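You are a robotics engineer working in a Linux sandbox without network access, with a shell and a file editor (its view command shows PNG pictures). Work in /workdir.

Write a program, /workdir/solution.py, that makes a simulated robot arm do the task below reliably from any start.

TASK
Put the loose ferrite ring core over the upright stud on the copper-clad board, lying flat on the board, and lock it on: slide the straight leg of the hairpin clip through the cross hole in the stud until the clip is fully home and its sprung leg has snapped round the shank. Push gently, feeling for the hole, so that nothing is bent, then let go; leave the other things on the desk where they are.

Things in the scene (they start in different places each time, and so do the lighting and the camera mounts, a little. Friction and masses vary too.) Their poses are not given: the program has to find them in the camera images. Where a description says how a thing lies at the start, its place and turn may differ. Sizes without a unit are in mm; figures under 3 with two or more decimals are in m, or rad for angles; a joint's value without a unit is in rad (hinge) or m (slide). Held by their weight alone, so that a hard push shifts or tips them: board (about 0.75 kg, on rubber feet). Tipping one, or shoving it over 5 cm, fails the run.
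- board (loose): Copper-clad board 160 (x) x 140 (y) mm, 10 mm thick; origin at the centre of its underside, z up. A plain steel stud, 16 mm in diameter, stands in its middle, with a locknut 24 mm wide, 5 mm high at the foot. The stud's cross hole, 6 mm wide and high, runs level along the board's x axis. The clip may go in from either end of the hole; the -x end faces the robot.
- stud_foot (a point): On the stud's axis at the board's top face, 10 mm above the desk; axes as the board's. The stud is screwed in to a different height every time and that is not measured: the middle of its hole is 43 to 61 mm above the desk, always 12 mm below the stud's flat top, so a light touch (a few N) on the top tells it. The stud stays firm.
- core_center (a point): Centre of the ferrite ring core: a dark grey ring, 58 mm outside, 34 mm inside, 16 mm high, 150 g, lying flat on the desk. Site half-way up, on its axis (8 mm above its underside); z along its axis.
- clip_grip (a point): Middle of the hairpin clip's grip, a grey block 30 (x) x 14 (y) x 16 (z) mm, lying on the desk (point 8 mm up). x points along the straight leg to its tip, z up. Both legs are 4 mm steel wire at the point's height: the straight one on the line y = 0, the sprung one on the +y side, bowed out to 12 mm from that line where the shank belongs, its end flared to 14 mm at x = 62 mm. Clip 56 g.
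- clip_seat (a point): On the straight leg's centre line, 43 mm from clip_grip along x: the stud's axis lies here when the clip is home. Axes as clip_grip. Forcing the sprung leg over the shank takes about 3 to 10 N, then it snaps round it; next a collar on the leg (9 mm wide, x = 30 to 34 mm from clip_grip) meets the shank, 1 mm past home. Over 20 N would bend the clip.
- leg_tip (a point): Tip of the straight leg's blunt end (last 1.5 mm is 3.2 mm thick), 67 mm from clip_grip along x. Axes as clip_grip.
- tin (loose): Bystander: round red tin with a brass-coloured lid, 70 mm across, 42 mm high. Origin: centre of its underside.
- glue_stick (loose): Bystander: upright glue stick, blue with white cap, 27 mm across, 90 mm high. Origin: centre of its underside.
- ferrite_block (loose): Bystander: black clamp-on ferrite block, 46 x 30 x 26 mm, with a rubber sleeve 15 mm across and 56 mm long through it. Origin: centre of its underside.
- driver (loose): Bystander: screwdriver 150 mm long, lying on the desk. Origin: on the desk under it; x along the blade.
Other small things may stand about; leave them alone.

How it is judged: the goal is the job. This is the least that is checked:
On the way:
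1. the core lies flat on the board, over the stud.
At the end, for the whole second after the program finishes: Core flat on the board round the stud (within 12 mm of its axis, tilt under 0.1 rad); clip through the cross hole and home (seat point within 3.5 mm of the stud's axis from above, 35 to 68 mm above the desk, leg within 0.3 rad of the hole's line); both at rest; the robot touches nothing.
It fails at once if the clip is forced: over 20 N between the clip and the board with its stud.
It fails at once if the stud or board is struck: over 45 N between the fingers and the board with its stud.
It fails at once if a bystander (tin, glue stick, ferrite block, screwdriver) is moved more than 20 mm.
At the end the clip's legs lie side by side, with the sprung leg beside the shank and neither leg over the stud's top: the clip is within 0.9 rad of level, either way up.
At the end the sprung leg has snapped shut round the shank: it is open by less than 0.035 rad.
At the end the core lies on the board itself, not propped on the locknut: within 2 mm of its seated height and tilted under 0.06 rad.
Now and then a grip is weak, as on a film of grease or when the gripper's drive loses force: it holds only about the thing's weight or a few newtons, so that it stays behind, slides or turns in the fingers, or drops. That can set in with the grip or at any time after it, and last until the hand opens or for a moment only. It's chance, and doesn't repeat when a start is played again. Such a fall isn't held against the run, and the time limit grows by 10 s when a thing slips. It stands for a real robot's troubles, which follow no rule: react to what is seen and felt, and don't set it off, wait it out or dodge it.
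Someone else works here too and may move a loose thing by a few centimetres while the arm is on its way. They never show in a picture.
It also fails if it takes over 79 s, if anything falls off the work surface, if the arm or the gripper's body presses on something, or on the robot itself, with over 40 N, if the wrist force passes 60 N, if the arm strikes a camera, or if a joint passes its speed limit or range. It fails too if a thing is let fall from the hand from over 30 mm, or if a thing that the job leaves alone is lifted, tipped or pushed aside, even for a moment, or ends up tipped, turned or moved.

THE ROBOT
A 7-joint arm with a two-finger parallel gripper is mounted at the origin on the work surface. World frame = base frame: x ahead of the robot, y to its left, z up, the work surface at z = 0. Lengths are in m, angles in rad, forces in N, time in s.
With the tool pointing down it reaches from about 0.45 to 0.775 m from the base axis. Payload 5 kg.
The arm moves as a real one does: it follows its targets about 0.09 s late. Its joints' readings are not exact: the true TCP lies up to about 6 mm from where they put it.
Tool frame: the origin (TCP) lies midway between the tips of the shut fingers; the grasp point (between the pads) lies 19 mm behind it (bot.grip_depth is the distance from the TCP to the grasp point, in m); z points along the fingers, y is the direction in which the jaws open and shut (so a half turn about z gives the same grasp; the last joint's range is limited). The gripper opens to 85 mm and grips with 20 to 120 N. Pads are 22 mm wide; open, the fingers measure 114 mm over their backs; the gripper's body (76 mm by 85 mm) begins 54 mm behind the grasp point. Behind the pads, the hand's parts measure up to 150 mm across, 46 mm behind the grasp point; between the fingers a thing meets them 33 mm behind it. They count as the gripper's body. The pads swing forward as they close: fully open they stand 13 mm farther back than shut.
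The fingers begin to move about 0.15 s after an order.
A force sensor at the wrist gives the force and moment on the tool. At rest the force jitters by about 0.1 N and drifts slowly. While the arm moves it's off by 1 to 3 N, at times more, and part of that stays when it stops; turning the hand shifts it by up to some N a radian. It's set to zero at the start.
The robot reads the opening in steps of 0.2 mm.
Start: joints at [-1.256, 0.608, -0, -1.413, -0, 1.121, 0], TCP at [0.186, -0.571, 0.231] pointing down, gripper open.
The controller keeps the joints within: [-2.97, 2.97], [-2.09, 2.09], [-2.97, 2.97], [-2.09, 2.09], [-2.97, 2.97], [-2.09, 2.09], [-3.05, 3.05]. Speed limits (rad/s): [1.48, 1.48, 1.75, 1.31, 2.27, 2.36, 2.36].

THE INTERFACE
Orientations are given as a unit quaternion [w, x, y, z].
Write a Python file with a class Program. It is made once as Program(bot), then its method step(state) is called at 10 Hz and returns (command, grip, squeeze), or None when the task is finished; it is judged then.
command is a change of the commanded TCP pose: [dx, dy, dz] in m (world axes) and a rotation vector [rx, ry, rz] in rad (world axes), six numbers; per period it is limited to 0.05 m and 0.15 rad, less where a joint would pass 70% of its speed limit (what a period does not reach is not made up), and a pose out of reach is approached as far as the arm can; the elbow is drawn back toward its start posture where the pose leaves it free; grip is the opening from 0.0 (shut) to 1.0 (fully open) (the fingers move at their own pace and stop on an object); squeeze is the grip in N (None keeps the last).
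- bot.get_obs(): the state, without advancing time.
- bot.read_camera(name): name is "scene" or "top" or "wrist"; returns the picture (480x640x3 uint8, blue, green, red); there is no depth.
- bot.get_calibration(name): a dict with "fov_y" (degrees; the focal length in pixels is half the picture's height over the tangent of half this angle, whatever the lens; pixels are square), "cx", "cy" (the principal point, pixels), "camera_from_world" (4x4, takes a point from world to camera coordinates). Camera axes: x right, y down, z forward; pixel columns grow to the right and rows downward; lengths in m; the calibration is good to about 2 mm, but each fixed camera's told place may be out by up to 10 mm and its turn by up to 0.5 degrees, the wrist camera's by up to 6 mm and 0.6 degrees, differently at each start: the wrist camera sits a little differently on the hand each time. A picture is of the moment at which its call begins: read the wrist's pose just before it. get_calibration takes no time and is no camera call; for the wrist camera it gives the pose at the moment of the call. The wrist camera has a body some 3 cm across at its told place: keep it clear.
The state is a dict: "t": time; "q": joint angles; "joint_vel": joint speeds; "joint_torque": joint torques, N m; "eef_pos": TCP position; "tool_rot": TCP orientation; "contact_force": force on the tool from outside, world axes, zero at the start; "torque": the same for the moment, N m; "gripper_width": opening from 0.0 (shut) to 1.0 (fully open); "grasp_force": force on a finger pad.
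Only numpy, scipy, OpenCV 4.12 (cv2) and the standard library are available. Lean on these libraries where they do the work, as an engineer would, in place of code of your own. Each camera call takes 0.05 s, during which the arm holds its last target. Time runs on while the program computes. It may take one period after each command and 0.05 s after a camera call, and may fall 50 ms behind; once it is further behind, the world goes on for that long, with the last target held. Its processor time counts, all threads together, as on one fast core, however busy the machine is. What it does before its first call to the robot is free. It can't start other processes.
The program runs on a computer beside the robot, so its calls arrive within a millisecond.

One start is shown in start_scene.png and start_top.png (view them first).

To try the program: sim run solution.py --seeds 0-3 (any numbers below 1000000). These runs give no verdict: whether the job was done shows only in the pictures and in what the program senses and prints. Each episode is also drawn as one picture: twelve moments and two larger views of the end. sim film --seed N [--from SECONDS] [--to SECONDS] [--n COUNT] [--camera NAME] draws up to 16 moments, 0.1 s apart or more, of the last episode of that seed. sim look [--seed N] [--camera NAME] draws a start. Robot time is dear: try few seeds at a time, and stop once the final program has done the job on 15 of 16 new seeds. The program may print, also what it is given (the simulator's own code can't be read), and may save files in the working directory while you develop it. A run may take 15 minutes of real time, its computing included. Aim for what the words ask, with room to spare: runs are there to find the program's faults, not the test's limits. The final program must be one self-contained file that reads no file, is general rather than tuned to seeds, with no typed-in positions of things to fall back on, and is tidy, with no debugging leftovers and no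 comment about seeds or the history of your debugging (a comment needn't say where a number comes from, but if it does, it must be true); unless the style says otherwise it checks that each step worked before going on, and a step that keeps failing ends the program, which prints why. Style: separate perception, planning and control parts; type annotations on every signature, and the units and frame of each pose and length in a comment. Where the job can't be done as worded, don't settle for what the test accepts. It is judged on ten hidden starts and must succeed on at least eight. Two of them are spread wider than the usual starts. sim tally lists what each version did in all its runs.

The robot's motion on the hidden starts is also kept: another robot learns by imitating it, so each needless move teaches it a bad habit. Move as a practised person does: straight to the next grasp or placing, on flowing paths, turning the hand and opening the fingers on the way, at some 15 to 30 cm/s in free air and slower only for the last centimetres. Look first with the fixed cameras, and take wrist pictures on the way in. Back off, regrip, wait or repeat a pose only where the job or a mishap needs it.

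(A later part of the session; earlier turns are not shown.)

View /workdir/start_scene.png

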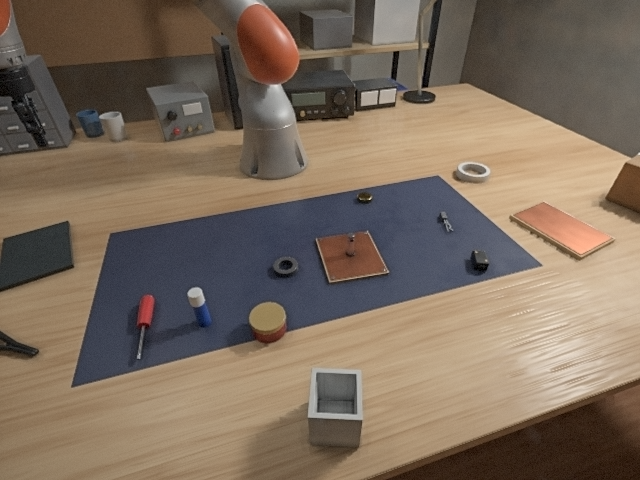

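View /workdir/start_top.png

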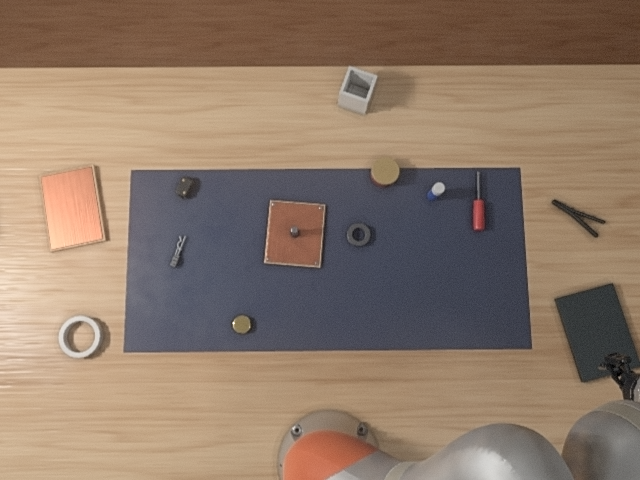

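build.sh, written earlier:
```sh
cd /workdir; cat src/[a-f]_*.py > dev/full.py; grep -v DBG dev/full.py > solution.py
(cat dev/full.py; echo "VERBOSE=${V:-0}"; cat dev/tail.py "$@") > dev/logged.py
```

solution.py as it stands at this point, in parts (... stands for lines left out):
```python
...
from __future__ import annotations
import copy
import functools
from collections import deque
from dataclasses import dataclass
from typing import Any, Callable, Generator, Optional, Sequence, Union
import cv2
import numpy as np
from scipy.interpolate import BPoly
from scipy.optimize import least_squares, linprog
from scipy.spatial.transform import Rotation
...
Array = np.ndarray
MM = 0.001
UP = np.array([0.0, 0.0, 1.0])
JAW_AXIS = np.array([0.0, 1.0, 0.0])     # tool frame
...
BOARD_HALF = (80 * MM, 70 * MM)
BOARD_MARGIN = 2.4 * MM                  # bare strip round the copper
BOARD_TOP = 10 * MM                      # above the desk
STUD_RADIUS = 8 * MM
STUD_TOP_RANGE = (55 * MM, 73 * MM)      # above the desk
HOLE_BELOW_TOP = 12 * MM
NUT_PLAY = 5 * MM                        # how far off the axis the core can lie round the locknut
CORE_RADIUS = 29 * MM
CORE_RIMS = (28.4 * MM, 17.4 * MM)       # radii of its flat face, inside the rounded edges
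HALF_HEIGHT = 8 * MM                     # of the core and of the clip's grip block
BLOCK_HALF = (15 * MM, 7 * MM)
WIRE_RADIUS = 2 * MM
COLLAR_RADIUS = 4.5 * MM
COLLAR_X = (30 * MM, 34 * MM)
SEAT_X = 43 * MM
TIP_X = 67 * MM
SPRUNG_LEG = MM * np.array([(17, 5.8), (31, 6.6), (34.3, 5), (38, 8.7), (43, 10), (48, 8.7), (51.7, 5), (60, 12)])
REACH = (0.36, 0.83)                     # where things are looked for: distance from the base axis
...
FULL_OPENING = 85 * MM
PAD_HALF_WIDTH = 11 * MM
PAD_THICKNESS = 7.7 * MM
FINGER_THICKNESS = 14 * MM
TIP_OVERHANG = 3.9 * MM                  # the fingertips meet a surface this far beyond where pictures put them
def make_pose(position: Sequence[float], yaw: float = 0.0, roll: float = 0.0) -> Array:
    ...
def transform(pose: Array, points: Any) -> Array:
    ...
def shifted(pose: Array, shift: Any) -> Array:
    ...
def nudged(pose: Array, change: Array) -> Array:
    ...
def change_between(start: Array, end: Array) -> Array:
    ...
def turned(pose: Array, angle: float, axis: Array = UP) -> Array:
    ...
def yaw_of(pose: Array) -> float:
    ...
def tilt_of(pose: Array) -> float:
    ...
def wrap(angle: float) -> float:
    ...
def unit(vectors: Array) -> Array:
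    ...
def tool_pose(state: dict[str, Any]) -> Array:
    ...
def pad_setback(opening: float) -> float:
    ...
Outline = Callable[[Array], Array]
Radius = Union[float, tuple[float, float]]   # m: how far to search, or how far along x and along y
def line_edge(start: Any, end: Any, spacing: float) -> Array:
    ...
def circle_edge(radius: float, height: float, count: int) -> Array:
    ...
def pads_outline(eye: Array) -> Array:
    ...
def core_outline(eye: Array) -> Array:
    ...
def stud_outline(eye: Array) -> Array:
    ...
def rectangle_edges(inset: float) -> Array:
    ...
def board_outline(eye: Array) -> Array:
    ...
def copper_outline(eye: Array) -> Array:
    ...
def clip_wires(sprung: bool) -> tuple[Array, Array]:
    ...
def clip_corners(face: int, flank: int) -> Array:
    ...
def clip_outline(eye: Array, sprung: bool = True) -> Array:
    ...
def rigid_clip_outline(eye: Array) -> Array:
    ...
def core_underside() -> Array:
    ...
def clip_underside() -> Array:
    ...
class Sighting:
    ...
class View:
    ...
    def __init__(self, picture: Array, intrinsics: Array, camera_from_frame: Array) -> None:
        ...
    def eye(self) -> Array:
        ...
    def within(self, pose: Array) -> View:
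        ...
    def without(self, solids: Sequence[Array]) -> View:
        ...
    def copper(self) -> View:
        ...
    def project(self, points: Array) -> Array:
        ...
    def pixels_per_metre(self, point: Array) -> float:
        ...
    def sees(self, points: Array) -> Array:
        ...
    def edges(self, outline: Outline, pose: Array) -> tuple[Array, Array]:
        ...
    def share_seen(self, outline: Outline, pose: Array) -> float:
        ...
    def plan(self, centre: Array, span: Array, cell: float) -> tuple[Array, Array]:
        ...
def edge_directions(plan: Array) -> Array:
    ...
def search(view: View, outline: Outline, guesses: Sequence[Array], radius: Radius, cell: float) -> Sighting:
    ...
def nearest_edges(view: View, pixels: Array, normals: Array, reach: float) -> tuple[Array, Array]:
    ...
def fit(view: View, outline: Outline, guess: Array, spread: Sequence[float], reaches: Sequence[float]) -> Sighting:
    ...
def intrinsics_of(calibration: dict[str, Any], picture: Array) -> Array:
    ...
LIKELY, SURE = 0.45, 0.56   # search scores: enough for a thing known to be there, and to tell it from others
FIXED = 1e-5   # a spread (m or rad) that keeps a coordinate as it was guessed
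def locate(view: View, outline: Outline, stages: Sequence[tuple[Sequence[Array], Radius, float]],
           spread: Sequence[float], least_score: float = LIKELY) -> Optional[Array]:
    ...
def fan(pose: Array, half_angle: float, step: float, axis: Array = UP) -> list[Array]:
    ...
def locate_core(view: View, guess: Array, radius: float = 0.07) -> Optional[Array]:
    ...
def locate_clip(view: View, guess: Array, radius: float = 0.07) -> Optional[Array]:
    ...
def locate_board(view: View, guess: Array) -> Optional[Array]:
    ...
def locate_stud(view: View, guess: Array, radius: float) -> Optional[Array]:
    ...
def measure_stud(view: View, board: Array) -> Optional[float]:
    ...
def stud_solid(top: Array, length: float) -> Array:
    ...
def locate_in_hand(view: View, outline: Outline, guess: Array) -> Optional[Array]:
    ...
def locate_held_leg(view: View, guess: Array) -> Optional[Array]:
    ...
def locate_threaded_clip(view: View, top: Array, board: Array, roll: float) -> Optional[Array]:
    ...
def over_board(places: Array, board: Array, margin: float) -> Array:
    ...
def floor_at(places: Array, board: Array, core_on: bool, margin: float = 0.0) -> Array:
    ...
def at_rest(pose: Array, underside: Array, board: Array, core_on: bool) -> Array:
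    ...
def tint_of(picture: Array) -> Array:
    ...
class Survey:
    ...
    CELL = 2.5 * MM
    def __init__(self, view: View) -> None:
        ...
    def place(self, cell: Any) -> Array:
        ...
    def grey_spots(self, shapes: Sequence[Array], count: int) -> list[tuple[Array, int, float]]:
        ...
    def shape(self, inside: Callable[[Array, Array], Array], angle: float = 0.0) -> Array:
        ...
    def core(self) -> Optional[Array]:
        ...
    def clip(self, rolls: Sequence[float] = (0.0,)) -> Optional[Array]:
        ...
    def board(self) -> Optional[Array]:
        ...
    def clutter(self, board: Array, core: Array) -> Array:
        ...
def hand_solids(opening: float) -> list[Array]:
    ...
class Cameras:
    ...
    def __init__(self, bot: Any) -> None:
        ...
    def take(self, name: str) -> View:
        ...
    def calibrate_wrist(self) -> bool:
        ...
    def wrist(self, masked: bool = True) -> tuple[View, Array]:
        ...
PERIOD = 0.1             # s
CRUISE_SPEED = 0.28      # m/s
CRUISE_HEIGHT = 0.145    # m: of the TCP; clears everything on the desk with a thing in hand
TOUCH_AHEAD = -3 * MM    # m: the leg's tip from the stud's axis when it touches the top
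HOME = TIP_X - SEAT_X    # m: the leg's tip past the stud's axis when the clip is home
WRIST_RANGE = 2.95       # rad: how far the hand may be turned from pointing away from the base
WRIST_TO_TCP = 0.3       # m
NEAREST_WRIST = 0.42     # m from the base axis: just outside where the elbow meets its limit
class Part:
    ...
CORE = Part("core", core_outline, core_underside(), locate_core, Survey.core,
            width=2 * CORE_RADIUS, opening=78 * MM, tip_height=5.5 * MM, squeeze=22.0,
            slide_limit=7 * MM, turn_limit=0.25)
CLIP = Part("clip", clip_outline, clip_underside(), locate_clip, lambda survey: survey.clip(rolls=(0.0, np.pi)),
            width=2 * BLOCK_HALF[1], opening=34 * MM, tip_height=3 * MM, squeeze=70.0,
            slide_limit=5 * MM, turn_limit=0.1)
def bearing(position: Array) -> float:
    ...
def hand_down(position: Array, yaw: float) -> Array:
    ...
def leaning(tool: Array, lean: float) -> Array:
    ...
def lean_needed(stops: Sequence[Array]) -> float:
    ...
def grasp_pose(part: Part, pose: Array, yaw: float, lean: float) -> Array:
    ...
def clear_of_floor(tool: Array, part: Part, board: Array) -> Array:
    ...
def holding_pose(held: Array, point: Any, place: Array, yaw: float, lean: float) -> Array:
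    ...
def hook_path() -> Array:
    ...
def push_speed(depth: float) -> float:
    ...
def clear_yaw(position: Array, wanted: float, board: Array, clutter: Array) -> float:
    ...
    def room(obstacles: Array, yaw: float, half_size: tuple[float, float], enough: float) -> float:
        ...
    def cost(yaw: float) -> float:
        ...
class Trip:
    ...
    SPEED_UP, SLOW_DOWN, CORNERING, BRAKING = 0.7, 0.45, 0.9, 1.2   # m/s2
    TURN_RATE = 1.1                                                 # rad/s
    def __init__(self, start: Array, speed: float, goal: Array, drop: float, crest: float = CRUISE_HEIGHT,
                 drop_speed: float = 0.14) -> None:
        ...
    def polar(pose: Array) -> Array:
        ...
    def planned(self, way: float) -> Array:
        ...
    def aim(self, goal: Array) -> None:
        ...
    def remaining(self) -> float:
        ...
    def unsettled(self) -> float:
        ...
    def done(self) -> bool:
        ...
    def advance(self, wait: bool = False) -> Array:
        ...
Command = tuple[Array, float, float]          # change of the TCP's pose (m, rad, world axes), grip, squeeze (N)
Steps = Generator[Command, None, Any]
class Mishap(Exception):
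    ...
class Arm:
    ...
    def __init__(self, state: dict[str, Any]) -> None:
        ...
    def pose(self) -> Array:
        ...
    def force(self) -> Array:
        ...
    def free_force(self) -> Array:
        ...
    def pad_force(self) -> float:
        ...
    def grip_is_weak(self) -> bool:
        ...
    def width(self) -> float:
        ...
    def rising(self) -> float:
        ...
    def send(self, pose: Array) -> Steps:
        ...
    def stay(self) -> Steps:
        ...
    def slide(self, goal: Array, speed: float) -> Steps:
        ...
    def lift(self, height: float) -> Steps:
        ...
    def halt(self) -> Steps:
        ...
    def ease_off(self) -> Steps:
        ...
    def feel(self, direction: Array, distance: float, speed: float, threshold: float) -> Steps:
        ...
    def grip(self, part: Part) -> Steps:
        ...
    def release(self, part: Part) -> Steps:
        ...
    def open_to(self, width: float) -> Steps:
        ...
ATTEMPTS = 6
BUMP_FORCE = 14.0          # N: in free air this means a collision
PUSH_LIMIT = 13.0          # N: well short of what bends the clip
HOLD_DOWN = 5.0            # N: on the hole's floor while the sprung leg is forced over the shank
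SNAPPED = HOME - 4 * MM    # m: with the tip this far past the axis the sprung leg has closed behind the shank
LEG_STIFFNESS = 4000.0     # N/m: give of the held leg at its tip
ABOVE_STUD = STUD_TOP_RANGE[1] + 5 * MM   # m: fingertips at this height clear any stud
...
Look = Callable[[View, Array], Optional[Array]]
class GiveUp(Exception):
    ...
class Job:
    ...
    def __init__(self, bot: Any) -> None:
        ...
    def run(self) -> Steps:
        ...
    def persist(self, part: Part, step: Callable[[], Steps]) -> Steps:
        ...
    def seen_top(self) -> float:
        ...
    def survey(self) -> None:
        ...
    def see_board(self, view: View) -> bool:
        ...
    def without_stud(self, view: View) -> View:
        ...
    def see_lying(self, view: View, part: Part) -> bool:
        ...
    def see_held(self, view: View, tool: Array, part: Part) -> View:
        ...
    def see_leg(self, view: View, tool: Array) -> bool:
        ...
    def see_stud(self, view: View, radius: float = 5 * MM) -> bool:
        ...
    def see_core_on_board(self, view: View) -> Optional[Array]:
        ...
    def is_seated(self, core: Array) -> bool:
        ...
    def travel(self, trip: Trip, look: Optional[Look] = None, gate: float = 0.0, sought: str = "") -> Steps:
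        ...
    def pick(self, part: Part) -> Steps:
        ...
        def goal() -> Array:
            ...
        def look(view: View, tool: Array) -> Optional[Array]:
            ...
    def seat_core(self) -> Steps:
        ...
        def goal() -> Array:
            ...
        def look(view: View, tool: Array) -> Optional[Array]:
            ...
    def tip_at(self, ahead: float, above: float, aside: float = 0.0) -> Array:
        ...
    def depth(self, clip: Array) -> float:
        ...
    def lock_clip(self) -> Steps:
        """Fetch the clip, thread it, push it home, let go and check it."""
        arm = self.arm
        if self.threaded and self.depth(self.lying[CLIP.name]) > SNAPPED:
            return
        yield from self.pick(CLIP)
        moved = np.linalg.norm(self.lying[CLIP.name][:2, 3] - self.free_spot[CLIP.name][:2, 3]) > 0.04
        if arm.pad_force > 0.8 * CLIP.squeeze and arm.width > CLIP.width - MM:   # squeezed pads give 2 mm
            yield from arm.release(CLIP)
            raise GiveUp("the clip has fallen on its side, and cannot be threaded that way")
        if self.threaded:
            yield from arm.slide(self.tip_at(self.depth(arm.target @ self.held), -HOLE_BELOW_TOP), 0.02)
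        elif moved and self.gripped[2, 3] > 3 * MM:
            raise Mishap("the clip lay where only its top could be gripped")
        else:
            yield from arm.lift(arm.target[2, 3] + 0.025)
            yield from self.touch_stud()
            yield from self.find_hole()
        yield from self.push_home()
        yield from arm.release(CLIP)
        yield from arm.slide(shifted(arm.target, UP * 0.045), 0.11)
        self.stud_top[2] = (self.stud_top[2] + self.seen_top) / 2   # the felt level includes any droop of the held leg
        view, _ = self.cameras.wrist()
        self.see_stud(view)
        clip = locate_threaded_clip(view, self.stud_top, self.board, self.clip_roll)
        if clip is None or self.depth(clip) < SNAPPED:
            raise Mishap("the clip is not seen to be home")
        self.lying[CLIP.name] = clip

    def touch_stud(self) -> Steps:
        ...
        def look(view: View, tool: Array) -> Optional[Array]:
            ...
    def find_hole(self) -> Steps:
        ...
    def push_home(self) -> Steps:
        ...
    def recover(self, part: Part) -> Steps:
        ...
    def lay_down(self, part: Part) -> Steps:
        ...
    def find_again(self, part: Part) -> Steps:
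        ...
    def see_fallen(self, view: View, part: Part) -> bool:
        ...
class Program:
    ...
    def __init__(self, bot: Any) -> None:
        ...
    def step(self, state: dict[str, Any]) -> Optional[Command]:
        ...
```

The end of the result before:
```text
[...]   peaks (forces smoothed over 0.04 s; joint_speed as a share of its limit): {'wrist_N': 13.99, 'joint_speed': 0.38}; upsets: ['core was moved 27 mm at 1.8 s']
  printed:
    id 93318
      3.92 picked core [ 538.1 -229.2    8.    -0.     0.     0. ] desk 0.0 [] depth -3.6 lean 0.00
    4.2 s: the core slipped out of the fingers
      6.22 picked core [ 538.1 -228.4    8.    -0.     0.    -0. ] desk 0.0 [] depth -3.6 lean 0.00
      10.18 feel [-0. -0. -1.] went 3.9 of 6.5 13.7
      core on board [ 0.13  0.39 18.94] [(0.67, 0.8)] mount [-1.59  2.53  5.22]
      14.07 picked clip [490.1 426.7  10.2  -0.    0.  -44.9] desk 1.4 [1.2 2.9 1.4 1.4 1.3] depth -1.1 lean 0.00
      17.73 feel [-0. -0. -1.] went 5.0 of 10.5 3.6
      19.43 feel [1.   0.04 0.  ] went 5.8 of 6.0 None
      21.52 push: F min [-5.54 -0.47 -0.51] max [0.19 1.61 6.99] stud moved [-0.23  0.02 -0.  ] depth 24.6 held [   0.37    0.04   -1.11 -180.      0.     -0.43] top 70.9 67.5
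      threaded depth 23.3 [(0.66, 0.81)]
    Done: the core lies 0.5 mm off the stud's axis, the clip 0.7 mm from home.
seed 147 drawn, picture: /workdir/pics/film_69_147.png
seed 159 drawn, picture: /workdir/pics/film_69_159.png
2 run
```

```bash
cd /workdir && python3 - <<'E'
exec(open('dev/ed.py').read())
s=open('src/f_task.py').read()
a=s.index('        moved = np.linalg.norm(self.lying[CLIP');b=s.index('        yield from self.push_home()')
s=s[:a]+'''        if arm.pad_force > 0.8 * CLIP.squeeze and arm.width > CLIP.width - MM:   # squeezed pads give about 2 mm
            raise Mishap("the clip lies on its side")
        strayed = np.linalg.norm(self.lying[CLIP.name][:2, 3] - self.free_spot[CLIP.name][:2, 3]) > 0.04
        if self.threaded:
            yield from arm.slide(self.tip_at(self.depth(arm.target @ self.held), -HOLE_BELOW_TOP), 0.02)
        elif strayed and self.gripped[2, 3] > 3 * MM:
            raise Mishap("the clip lay where only its top could be gripped")
        else:
            yield from arm.lift(arm.target[2, 3] + 0.025)
            yield from self.touch_stud()
            yield from self.find_hole()
'''+s[b:]
open('src/f_task.py','w').write(s)
E
sh dev/build.sh; cat > dev/lint.py <<'E'
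import ast,re
s=open('solution.py').read();t=ast.parse(s)
for i,l in enumerate(s.split('\n'),1):
    if len(l)>120 or l!=l.rstrip(): print('long',i,len(l),l.strip()[:70])
for n in ast.walk(t):
    if isinstance(n,ast.FunctionDef):
        if n.returns is None or any(a.annotation is None for a in n.args.args if a.arg!='self'): print('annot',n.name)
        if not ast.get_docstring(n): print('nodoc',n.name,n.lineno)
        body=ast.unparse(ast.Module(n.body,[]))
        for a in n.args.args:
            if a.arg!='self' and not re.search(r'\b%s\b'%a.arg,body): print('unused arg',n.name,a.arg)
names={n.id for n in ast.walk(t) if isinstance(n,ast.Name)}|{n.name for n in ast.walk(t) if isinstance(n,(ast.FunctionDef,ast.ClassDef))}|{a.asname or a.name for n in ast.walk(t) if isinstance(n,(ast.Import,ast.ImportFrom)) for a in n.names}|{n.attr for n in ast.walk(t) if isinstance(n,ast.Attribute) and isinstance(n.ctx,ast.Store)}
print([n for n in names if len(re.findall(r'\b%s\b'%n,s))==1 and n not in dir(__builtins__)])
E
python3 dev/lint.py; wc -l solution.py; sed -n '/^# The task/,$p' solution.py
```

```text
long 253 123 block = [(x, y, -HALF_HEIGHT) for x in np.linspace(-1, 1, 11) * BLOCK_
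long 565 121 light, disc = cv2.cvtColor(self.plan, cv2.COLOR_BGR2GRAY), cv2.getStru
long 757 123 corners = transform(tool, [(x * PAD_HALF_WIDTH, y * span, tip) for x i
long 851 122 return np.array([np.hypot(*position[:2]), bearing(position), position[
long 1081 124 print(f"Done: the core lies {core_off / MM:.1f} mm off the stud's axis
unused arg pads_outline eye
unused arg stud_outline eye
unused arg board_outline eye
unused arg copper_outline eye
nodoc __init__ 267
nodoc __init__ 555
nodoc __init__ 654
nodoc __init__ 907
nodoc __init__ 1058
nodoc __init__ 1475
nodoc goal 1221
nodoc look 1231
unused arg look tool
nodoc goal 1256
nodoc look 1262
nodoc look 1321
['Program', 'annotations']
1486 solution.py
# The task
# ======================================================================================

ATTEMPTS = 6
BUMP_FORCE = 14.0          # N: in free air this means a collision
PUSH_LIMIT = 13.0          # N: well short of what bends the clip
HOLD_DOWN = 5.0            # N: on the hole's floor while the sprung leg is forced over the shank
SNAPPED = HOME - 4 * MM    # m: with the tip this far past the axis the sprung leg has closed behind the shank
LEG_STIFFNESS = 4000.0     # N/m: give of the held leg at its tip
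ABOVE_STUD = STUD_TOP_RANGE[1] + 5 * MM   # m: fingertips at this height clear any stud

# A look takes a wrist view and the TCP's pose (m, world frame), and gives a corrected goal if it saw one.
Look = Callable[[View, Array], Optional[Array]]


class GiveUp(Exception):
    """The job cannot be finished."""


class Job:
    """The steps of the task, each checked before the next. Poses and points are in m, world frame."""

    def __init__(self, bot: Any) -> None:
        self.cameras = Cameras(bot)
        self.arm = Arm(bot.get_obs())
        self.board = np.eye(4)
        self.levels: list[float] = []             # z of the desk, as seen in each view of the board
        self.stud_heights: list[float] = []       # z of the stud's top, as seen in each slanted view
        self.stud_top = np.zeros(3)
        self.clutter = np.zeros((0, 2))
        self.lying: dict[str, Array] = {}         # where each part was last seen lying
        self.free_spot: dict[str, Array] = {}     # where each part was first picked up
        self.held = np.eye(4)                     # the held part's pose, tool frame
        self.gripped = np.eye(4)                  # the same, when the fingers closed
        self.lean = 0.0                           # rad: of the hand on the held part, for reach near the base
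        self.clip_roll = 0.0                      # rad: 0 if the clip is the right way up, else pi
        self.threaded = False                     # whether the clip was found hanging in the hole

    def run(self) -> Steps:
        """The whole job."""
        self.survey()
        yield from self.persist(CORE, self.seat_core)
        yield from self.persist(CLIP, self.lock_clip)
        core_off = np.linalg.norm(self.lying[CORE.name][:2, 3] - self.board[:2, 3])
        clip_off = abs(self.depth(self.lying[CLIP.name]) - HOME)
        print(f"Done: the core lies {core_off / MM:.1f} mm off the stud's axis, the clip {clip_off / MM:.1f} mm from home.")

    def persist(self, part: Part, step: Callable[[], Steps]) -> Steps:
        """Do a step, and after each mishap find the part afresh and try again."""
        for attempt in range(1, ATTEMPTS + 1):
            try:
                yield from step()
                return
            except Mishap as mishap:
                print(f"{self.arm.state['t']:.1f} s: {mishap}")
                if attempt == ATTEMPTS:
                    raise GiveUp(f"{ATTEMPTS} tries with the {part.name} failed, the last because {mishap}")
            yield from self.recover(part)

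    # ---- looking ----

    @property
    def seen_top(self) -> float:
        """The level (m, world z) of the stud's top by sight; until it has been seen, the highest it can be."""
        return float(np.median(self.stud_heights or [self.board[2, 3] + STUD_TOP_RANGE[1]]))

    def survey(self) -> None:
        """Find everything with the top camera, and the wrist camera's true place."""
        for _ in range(3):
            survey = Survey(self.cameras.take("top"))
            found = {"board": survey.board(), CORE.name: survey.core(), CLIP.name: survey.clip()}
            missing = [name for name, pose in found.items() if pose is None]
            if not missing:
                break
        else:
            raise GiveUp(f"the top camera does not show the {' or the '.join(missing)}")
        self.board, self.lying = found.pop("board"), found
        self.stud_top = transform(self.board, (0, 0, STUD_TOP_RANGE[1]))
        self.clutter = survey.clutter(self.board, self.lying[CORE.name])
        if not any(self.cameras.calibrate_wrist() for _ in range(3)):
            print("The wrist camera does not show the pads; going by its told place.")

    def see_board(self, view: View) -> bool:
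        """Update the board and its stud from a wrist view; says whether they were seen."""
        board = locate_board(view, self.board) if view.share_seen(board_outline, self.board) > 0.4 else None
        if board is None:
            return False
        self.levels.append(board[2, 3])
        height = measure_stud(view, board)
        if height is not None:
            self.stud_heights.append(board[2, 3] + height)
        self.board = shifted(board, UP * (np.median(self.levels) - board[2, 3]))
        self.stud_top = np.append(board[:2, 3], self.seen_top)
        return True

    def without_stud(self, view: View) -> View:
        """A view less what the stud hides."""
        return view.without([stud_solid(self.stud_top, self.stud_top[2] - self.board[2, 3] - BOARD_TOP)])

    def see_lying(self, view: View, part: Part) -> bool:
        """Update a part's pose near where it was last seen, and the board's if that is near; says if it was seen."""
        guess = self.lying[part.name]
        if self.threaded:
            pose = locate_threaded_clip(view, self.stud_top, self.board, self.clip_roll)
        else:
            if over_board(guess[None, :2, 3], self.board, 0.07)[0] and self.see_board(view):
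                view = self.without_stud(view)
            pose = part.locate(view, at_rest(guess, part.underside, self.board, core_on=part is CLIP))
        if pose is not None:
            self.lying[part.name] = pose
        return pose is not None

    def see_held(self, view: View, tool: Array, part: Part) -> View:
        """Check that the held part has not slipped; gives the view less what the part hides."""
        held = locate_in_hand(view.within(tool), part.outline, self.held)
        if held is None and part is CLIP:
            self.held = turned(self.gripped, -np.pi / 2, JAW_AXIS)   # out of sight, so it may hang straight down
            raise Mishap("the clip is no longer where it was in the fingers")
        if held is not None:
            slip = change_between(self.gripped, held)
            if np.linalg.norm(slip[:3]) > part.slide_limit or abs(slip[4]) > part.turn_limit:
                self.held = held
                raise Mishap(f"the {part.name} has slid or turned in the fingers")
            if part is CORE and (np.linalg.norm(slip[:3]) > 2.5 * MM or abs(slip[4]) > 0.08):
                self.held = held
        if part is CLIP:
            if self.arm.grip_is_weak:
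                raise Mishap("the grip on the clip is too weak to push it in")
            self.see_leg(view, tool)
        return view.without([view.edges(part.outline, tool @ self.held)[0]])

    def see_leg(self, view: View, tool: Array) -> bool:
        """Update where the held clip's straight leg points; says whether it was seen."""
        held = locate_held_leg(view.within(tool), self.held)
        self.held = self.held if held is None else held
        return held is not None

    def see_stud(self, view: View, radius: float = 5 * MM) -> bool:
        """Update the stud's place from above, within `radius` (m); says whether it was seen."""
        top = locate_stud(view, self.stud_top, radius)
        self.stud_top = self.stud_top if top is None else top
        return top is not None

    def see_core_on_board(self, view: View) -> Optional[Array]:
        """The core's pose if it is round the stud."""
        return locate_core(self.without_stud(view), shifted(self.board, UP * (BOARD_TOP + HALF_HEIGHT)), 14 * MM)

    def is_seated(self, core: Array) -> bool:
        """Whether a core at this pose lies round the locknut, and so flat on the board."""
        return bool(np.linalg.norm(core[:2, 3] - self.board[:2, 3]) < NUT_PLAY + 0.5 * MM)

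    # ---- moving ----

    def travel(self, trip: Trip, look: Optional[Look] = None, gate: float = 0.0, sought: str = "") -> Steps:
        """Follow a trip, looking on the way; its last `gate` (m) is entered only on a fresh sighting.

        Contact in the last few millimetres ends the trip early; anywhere else it is a mishap.
        """
        arm, cleared, misses, since_look = self.arm, look is None, 0, np.inf
        while not trip.done:
            last_call = not cleared and trip.remaining < gate + 0.035
            near = gate + 0.06 < trip.remaining < gate + 0.17
            if last_call or (not cleared and (near and since_look >= 3 or arm.holding and since_look >= 6)):
                goal, since_look = look(*self.cameras.wrist()), 0
                if goal is not None:
                    trip.aim(goal)
                cleared = last_call and goal is not None
                misses += last_call and goal is None
                if misses > 2:
                    raise Mishap(f"the {sought} is not where it was")
            since_look += 1
            astray = trip.unsettled > 4 * MM and trip.remaining < gate + 2 * trip.unsettled
            yield from arm.send(trip.advance(wait=astray or (last_call and not cleared)))
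            if np.linalg.norm(arm.force) > BUMP_FORCE:
                yield from arm.ease_off()
                if trip.remaining < 3 * MM:
                    return
                raise Mishap("the hand bumped into something")

    def pick(self, part: Part) -> Steps:
        """Go to a lying part and grip it."""
        arm, expected = self.arm, self.lying[part.name][:3, 3]
        yaw = bearing(expected) + wrap(yaw_of(self.board) - bearing(expected)) / 2   # any turn grips the ring
        yaw = clear_yaw(expected, yaw, self.board, self.clutter)

        def goal() -> Array:
            nonlocal yaw, expected
            pose = self.lying[part.name]
            if np.linalg.norm(pose[:3, 3] - expected) > 0.02:
                expected, yaw = pose[:3, 3], clear_yaw(pose[:3, 3], yaw, self.board, self.clutter)
            heading = yaw if part is CORE else yaw_of(pose)
            farthest_back = self.board @ make_pose((-TIP_X - 16 * MM if part is CLIP else 0.0, 0, 0))
            self.lean = lean_needed([hand_down(pose[:3, 3], heading), farthest_back])
            return clear_of_floor(grasp_pose(part, pose, heading, self.lean), part, self.board)

        def look(view: View, tool: Array) -> Optional[Array]:
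            return goal() if self.see_lying(view, part) else None

        arm.opening = part.opening
        yield from self.travel(Trip(arm.target, arm.rising, goal(), drop=0.05), look, 0.035, part.name)
        yield from arm.grip(part)
        lying = self.lying[part.name]
        roll = np.pi if part is CLIP and lying[2, 2] < 0 else 0.0
        along, _, depth = transform(np.linalg.inv(arm.target), lying[:3, 3])
        self.held = self.gripped = turned(make_pose((along, 0.0, depth), 0.0, np.pi + roll), self.lean, JAW_AXIS)
        self.free_spot.setdefault(part.name, make_pose(lying[:3, 3], yaw_of(arm.target)))
        if part is CLIP:
            self.clip_roll = roll

    # ---- the core ----

    def seat_core(self) -> Steps:
        """Fetch the core, lower it over the stud and let go."""
        arm = self.arm
        if self.is_seated(self.lying[CORE.name]):
            return
        yield from self.pick(CORE)
        yield from arm.lift(arm.target[2, 3] + 0.025)
        desk = self.lying[CORE.name][2, 3] - HALF_HEIGHT   # if it lay on the desk, the surest measure of the level

        def goal() -> Array:
            level = self.board[2, 3] if abs(desk - self.board[2, 3]) > 5 * MM else desk
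            droop = CORE_RADIUS * np.sin(tilt_of(np.linalg.inv(self.gripped) @ self.held))
            place = np.append(self.board[:2, 3], level + BOARD_TOP + HALF_HEIGHT + droop + 4.5 * MM)
            return holding_pose(self.held, (0, 0, 0), place, yaw_of(self.board), self.lean)

        def look(view: View, tool: Array) -> Optional[Array]:
            return goal() if self.see_board(self.see_held(view, tool, CORE)) else None

        trip = Trip(arm.target, arm.rising, goal(), drop=0.075, drop_speed=0.12)
        yield from self.travel(trip, look, 0.068, "board")
        yield from arm.feel(-UP, 6.5 * MM, 0.005, 2.5)
        yield from arm.ease_off()
        yield from arm.release(CORE)
        yield from arm.lift(ABOVE_STUD - pad_setback(CORE.opening) + 5 * MM)
        view, _ = self.cameras.wrist()
        self.see_board(view)
        core = self.see_core_on_board(view)
        if core is None or not self.is_seated(core):
            raise Mishap("the core does not lie flat round the stud")
        self.lying[CORE.name] = core

    # ---- the clip ----

    def tip_at(self, ahead: float, above: float, aside: float = 0.0) -> Array:
        """TCP pose with the leg along the hole and its tip at these offsets (m, board axes) from the stud's top."""
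        place = self.stud_top + self.board[:3, :3] @ (ahead, aside, above)
        return holding_pose(self.held, (TIP_X, 0, 0), place, yaw_of(self.board), self.lean)

    def depth(self, clip: Array) -> float:
        """How far (m) the tip of a clip at this pose is past the stud's axis."""
        return float((transform(clip, (TIP_X, 0, 0)) - self.stud_top) @ self.board[:3, 0])

    def lock_clip(self) -> Steps:
        """Fetch the clip, thread it, push it home, let go and check it."""
        arm = self.arm
        if self.threaded and self.depth(self.lying[CLIP.name]) > SNAPPED:
            return
        yield from self.pick(CLIP)
        if arm.pad_force > 0.8 * CLIP.squeeze and arm.width > CLIP.width - MM:   # squeezed pads give about 2 mm
            raise Mishap("the clip lies on its side")
        strayed = np.linalg.norm(self.lying[CLIP.name][:2, 3] - self.free_spot[CLIP.name][:2, 3]) > 0.04
        if self.threaded:
            yield from arm.slide(self.tip_at(self.depth(arm.target @ self.held), -HOLE_BELOW_TOP), 0.02)
        elif strayed and self.gripped[2, 3] > 3 * MM:
            raise Mishap("the clip lay where only its top could be gripped")
        else:
            yield from arm.lift(arm.target[2, 3] + 0.025)
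            yield from self.touch_stud()
            yield from self.find_hole()
        yield from self.push_home()
        yield from arm.release(CLIP)
        yield from arm.slide(shifted(arm.target, UP * 0.045), 0.11)
        self.stud_top[2] = (self.stud_top[2] + self.seen_top) / 2   # the felt level includes any droop of the held leg
        view, _ = self.cameras.wrist()
        self.see_stud(view)
        clip = locate_threaded_clip(view, self.stud_top, self.board, self.clip_roll)
        if clip is None or self.depth(clip) < SNAPPED:
            raise Mishap("the clip is not seen to be home")
        self.lying[CLIP.name] = clip

    def touch_stud(self) -> Steps:
        """Carry the clip to the stud and rest the end of its leg on the top, which gives the hole's height."""
        arm, margin = self.arm, 7.5 * MM

        def look(view: View, tool: Array) -> Optional[Array]:
            view = self.see_held(view, tool, CLIP)
            return self.tip_at(TOUCH_AHEAD, WIRE_RADIUS + margin) if self.see_board(view) else None

        trip = Trip(arm.target, arm.rising, self.tip_at(TOUCH_AHEAD, WIRE_RADIUS + margin), drop=0.012, drop_speed=0.06)
        yield from self.travel(trip, look, 0.003, "board")
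        lowest = self.board[2, 3] + STUD_TOP_RANGE[0] - 5 * MM
        force = None
        while force is None:
            force = yield from arm.feel(-UP, margin + 3 * MM, 0.007, 1.6)
            if force is None:
                self.see_held(*self.cameras.wrist(), CLIP)
                if transform(arm.pose @ self.held, (TIP_X, 0, 0))[2] < lowest:
                    raise Mishap("the leg did not meet the stud's top")
        self.stud_top[2] = transform(arm.pose @ self.held, (TIP_X, 0, 0))[2] - WIRE_RADIUS + force / LEG_STIFFNESS

    def find_hole(self) -> Steps:
        """Bring the tip down in front of the stud, and feel for the hole until the leg is in."""
        arm, along, path = self.arm, self.board[:3, 0], hook_path()
        for index, (ahead, above) in enumerate(path):
            if index in (1, len(path) - 2):
                view, tool = self.cameras.wrist()
                self.see_stud(self.see_held(view, tool, CLIP))
            yield from arm.send(self.tip_at(ahead, above))
        mouth = path[-1][0]
        for above, aside in 1.3 * MM * np.array([(0, 0), (1, 0), (-1, 0), (0, 1), (0, -1), (2, 0), (-2, 0)]):
            if above or aside:
                yield from arm.slide(self.tip_at(mouth, above - HOLE_BELOW_TOP, aside), 0.02)
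            if (yield from arm.feel(along, -mouth - 4.5 * MM, push_speed(mouth), 2.2)) is None:
                return
            yield from arm.slide(shifted(arm.target, -2.5 * MM * along), 0.02)
            view, tool = self.cameras.wrist()
            self.see_stud(self.see_held(view, tool, CLIP))
        raise Mishap("the leg did not find the hole")

    def push_home(self) -> Steps:
        """Push the threaded clip on until it is home.

        The leg yields sideways to the spring, and bears on the hole's floor so that the board does not slide.
        """
        arm, axes, start, free = self.arm, self.board[:3, :3], self.stud_top.copy(), self.arm.free_force
        sprung_side = np.cos(self.clip_roll)                  # along the board's y axis
        play = MM * np.array([0.7 * sprung_side, -1.0])       # m, sideways and up: what the hole has to spare
        given, since_look, unseen = np.zeros(2), 0, 0
        while True:
            depth = self.depth(arm.target @ self.held)
            arrived = depth > HOME + 0.4 * MM
            if arrived or (depth > 2 * MM and since_look >= 4):
                view, tool = self.cameras.wrist()
                self.see_stud(view, 10 * MM)
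                seen = self.see_leg(view.without([stud_solid(self.stud_top, HOLE_BELOW_TOP)]), tool)
                depth, since_look, unseen = self.depth(arm.target @ self.held), 0, 0 if seen else unseen + 1
                if arrived and seen and depth > HOME - 0.3 * MM:
                    return
            force = (arm.force - free) @ axes
            if depth > HOME - 0.5 * MM and -force[0] > 4.0:   # the collar is on the shank
                yield from arm.ease_off()
                return
            slid = self.gripped[0, 3] - self.held[0, 3] > (12 * MM if depth > SNAPPED else 5 * MM)
            shoved = np.linalg.norm(self.stud_top - start)
            if slid and depth > SNAPPED:
                return
            if slid or unseen > 1 or np.linalg.norm(force) > PUSH_LIMIT or shoved > 0.015:
                yield from arm.slide(shifted(arm.target, axes @ (-2 * MM, *-given)), 0.02)
                yield from arm.slide(shifted(arm.target, -(depth + STUD_RADIUS + 3 * MM) * axes[:, 0]), 0.04)
                raise Mishap("the clip slides in the fingers" if slid or unseen else "the clip will not go in")
            press = 0.0 if depth > SNAPPED else HOLD_DOWN + (3.0 if shoved > 2.5 * MM else 0.0)
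            excess = np.array([force[1] - np.clip(force[1], -1.0, 1.0), force[2] - press])
            give = np.clip(0.07 * MM * excess, -0.3 * MM, 0.3 * MM) + 0.4 * play
            give = np.clip(given + give, -3.5 * MM, 3.5 * MM) - given
            given, play, since_look = given + give, 0.6 * play, since_look + 1
            forward = np.clip(HOME + 0.5 * MM - depth, 0.0, push_speed(depth) * PERIOD)
            yield from arm.send(shifted(arm.target, axes @ (forward, *give)))

    # ---- after a mishap ----

    def recover(self, part: Part) -> Steps:
        """Lay the part down if it is still held, then find where it is."""
        arm = self.arm
        try:
            if not arm.holding:
                arm.opening = part.opening
            yield from arm.halt()
            if arm.holding:
                yield from self.lay_down(part)
        except Mishap as mishap:
            print(f"{arm.state['t']:.1f} s: {mishap}")
            arm.holding, arm.opening = None, part.opening
            yield from arm.halt()
        yield from self.find_again(part)

    def lay_down(self, part: Part) -> Steps:
        """Take a part that sits badly in the fingers back to its free spot, and lay it flat there."""
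        arm, free = self.arm, self.free_spot[part.name]
        spot = holding_pose(self.gripped, (0, 0, 0), free[:3, 3], yaw_of(free), self.lean)
        lowest = transform(spot @ self.held, part.outline(UP)[:, :3])[:, 2].min()
        hang = max(0.0, free[2, 3] - HALF_HEIGHT - lowest)   # m below where its underside was
        drag = 0.6 * hang * free[:3, 0] if part is CLIP else np.zeros(3)   # drawing back folds the legs flat
        over = shifted(spot, drag + UP * (hang + 6 * MM))
        if np.linalg.norm(arm.target[:2, 3] - spot[:2, 3]) > 0.03:
            yield from arm.lift(ABOVE_STUD + hang)
        yield from self.travel(Trip(arm.target, arm.rising, over, drop=0.02, crest=CRUISE_HEIGHT + hang))
        arm.squeeze = 20.0
        way = spot[:3, 3] + 2.5 * MM * UP - over[:3, 3]
        yield from arm.feel(unit(way), float(np.linalg.norm(way)) - 2 * MM, 0.03, 9.0)
        yield from arm.ease_off()
        yield from arm.release(part)
        self.lying[part.name] = spot @ self.gripped

    def find_again(self, part: Part) -> Steps:
        """Look for a part from over where the hand is, then from higher up, then with the top camera."""
        arm, place = self.arm, self.arm.target[:3, 3].copy()
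        for height in (ABOVE_STUD + 10 * MM, 0.2):
            if height > 0.1:
                arm.opening = FULL_OPENING   # so that the fingers hide less
            if arm.target[2, 3] < height:
                yield from arm.slide(hand_down(np.append(place[:2], height), yaw_of(arm.target)), 0.15)
            yield from arm.stay()
            yield from arm.open_to(arm.opening - 4 * MM)
            view, _ = self.cameras.wrist()
            if self.see_fallen(view, part):
                return
        aside = transform(make_pose((0, 0, 0), -np.copysign(0.7, bearing(place))), arm.target[:3, 3])
        yield from self.travel(Trip(arm.target, 0.0, hand_down(aside, bearing(aside)), drop=0.0))
        survey = Survey(self.cameras.take("top"))
        pose, board = part.spot(survey), survey.board()
        if pose is None:
            raise GiveUp(f"the {part.name} cannot be found")
        self.lying[part.name] = pose
        if board is not None and np.linalg.norm(board[:2, 3] - self.board[:2, 3]) > 0.03:
            self.stud_top, self.board = self.stud_top + board[:3, 3] - self.board[:3, 3], board

    def see_fallen(self, view: View, part: Part) -> bool:
        """Look for a part in a wrist view: on the stud, where it last lay, then anywhere; says if it was found."""
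        pose = None
        if self.see_board(view):
            if part is CORE:
                pose = self.see_core_on_board(view)
            elif self.see_stud(view):
                pose = locate_threaded_clip(view, self.stud_top, self.board, self.clip_roll)
        self.threaded = part is CLIP and pose is not None
        if pose is not None:
            self.lying[part.name] = pose
        if pose is not None or self.see_lying(view, part):
            return True
        rough = part.spot(Survey(view))
        if rough is not None:
            self.lying[part.name] = rough
        return rough is not None and self.see_lying(view, part)


class Program:
    """Runs the job one period at a time."""

    def __init__(self, bot: Any) -> None:
        self.job = Job(bot)
        self.steps = self.job.run()

    def step(self, state: dict[str, Any]) -> Optional[Command]:
        """The next command, or None when the job is finished or given up."""
        self.job.arm.state = state
        try:
            return next(self.steps, None)
        except (GiveUp, Mishap) as reason:
            print(f"Stopped: {reason}.")
            return None
```

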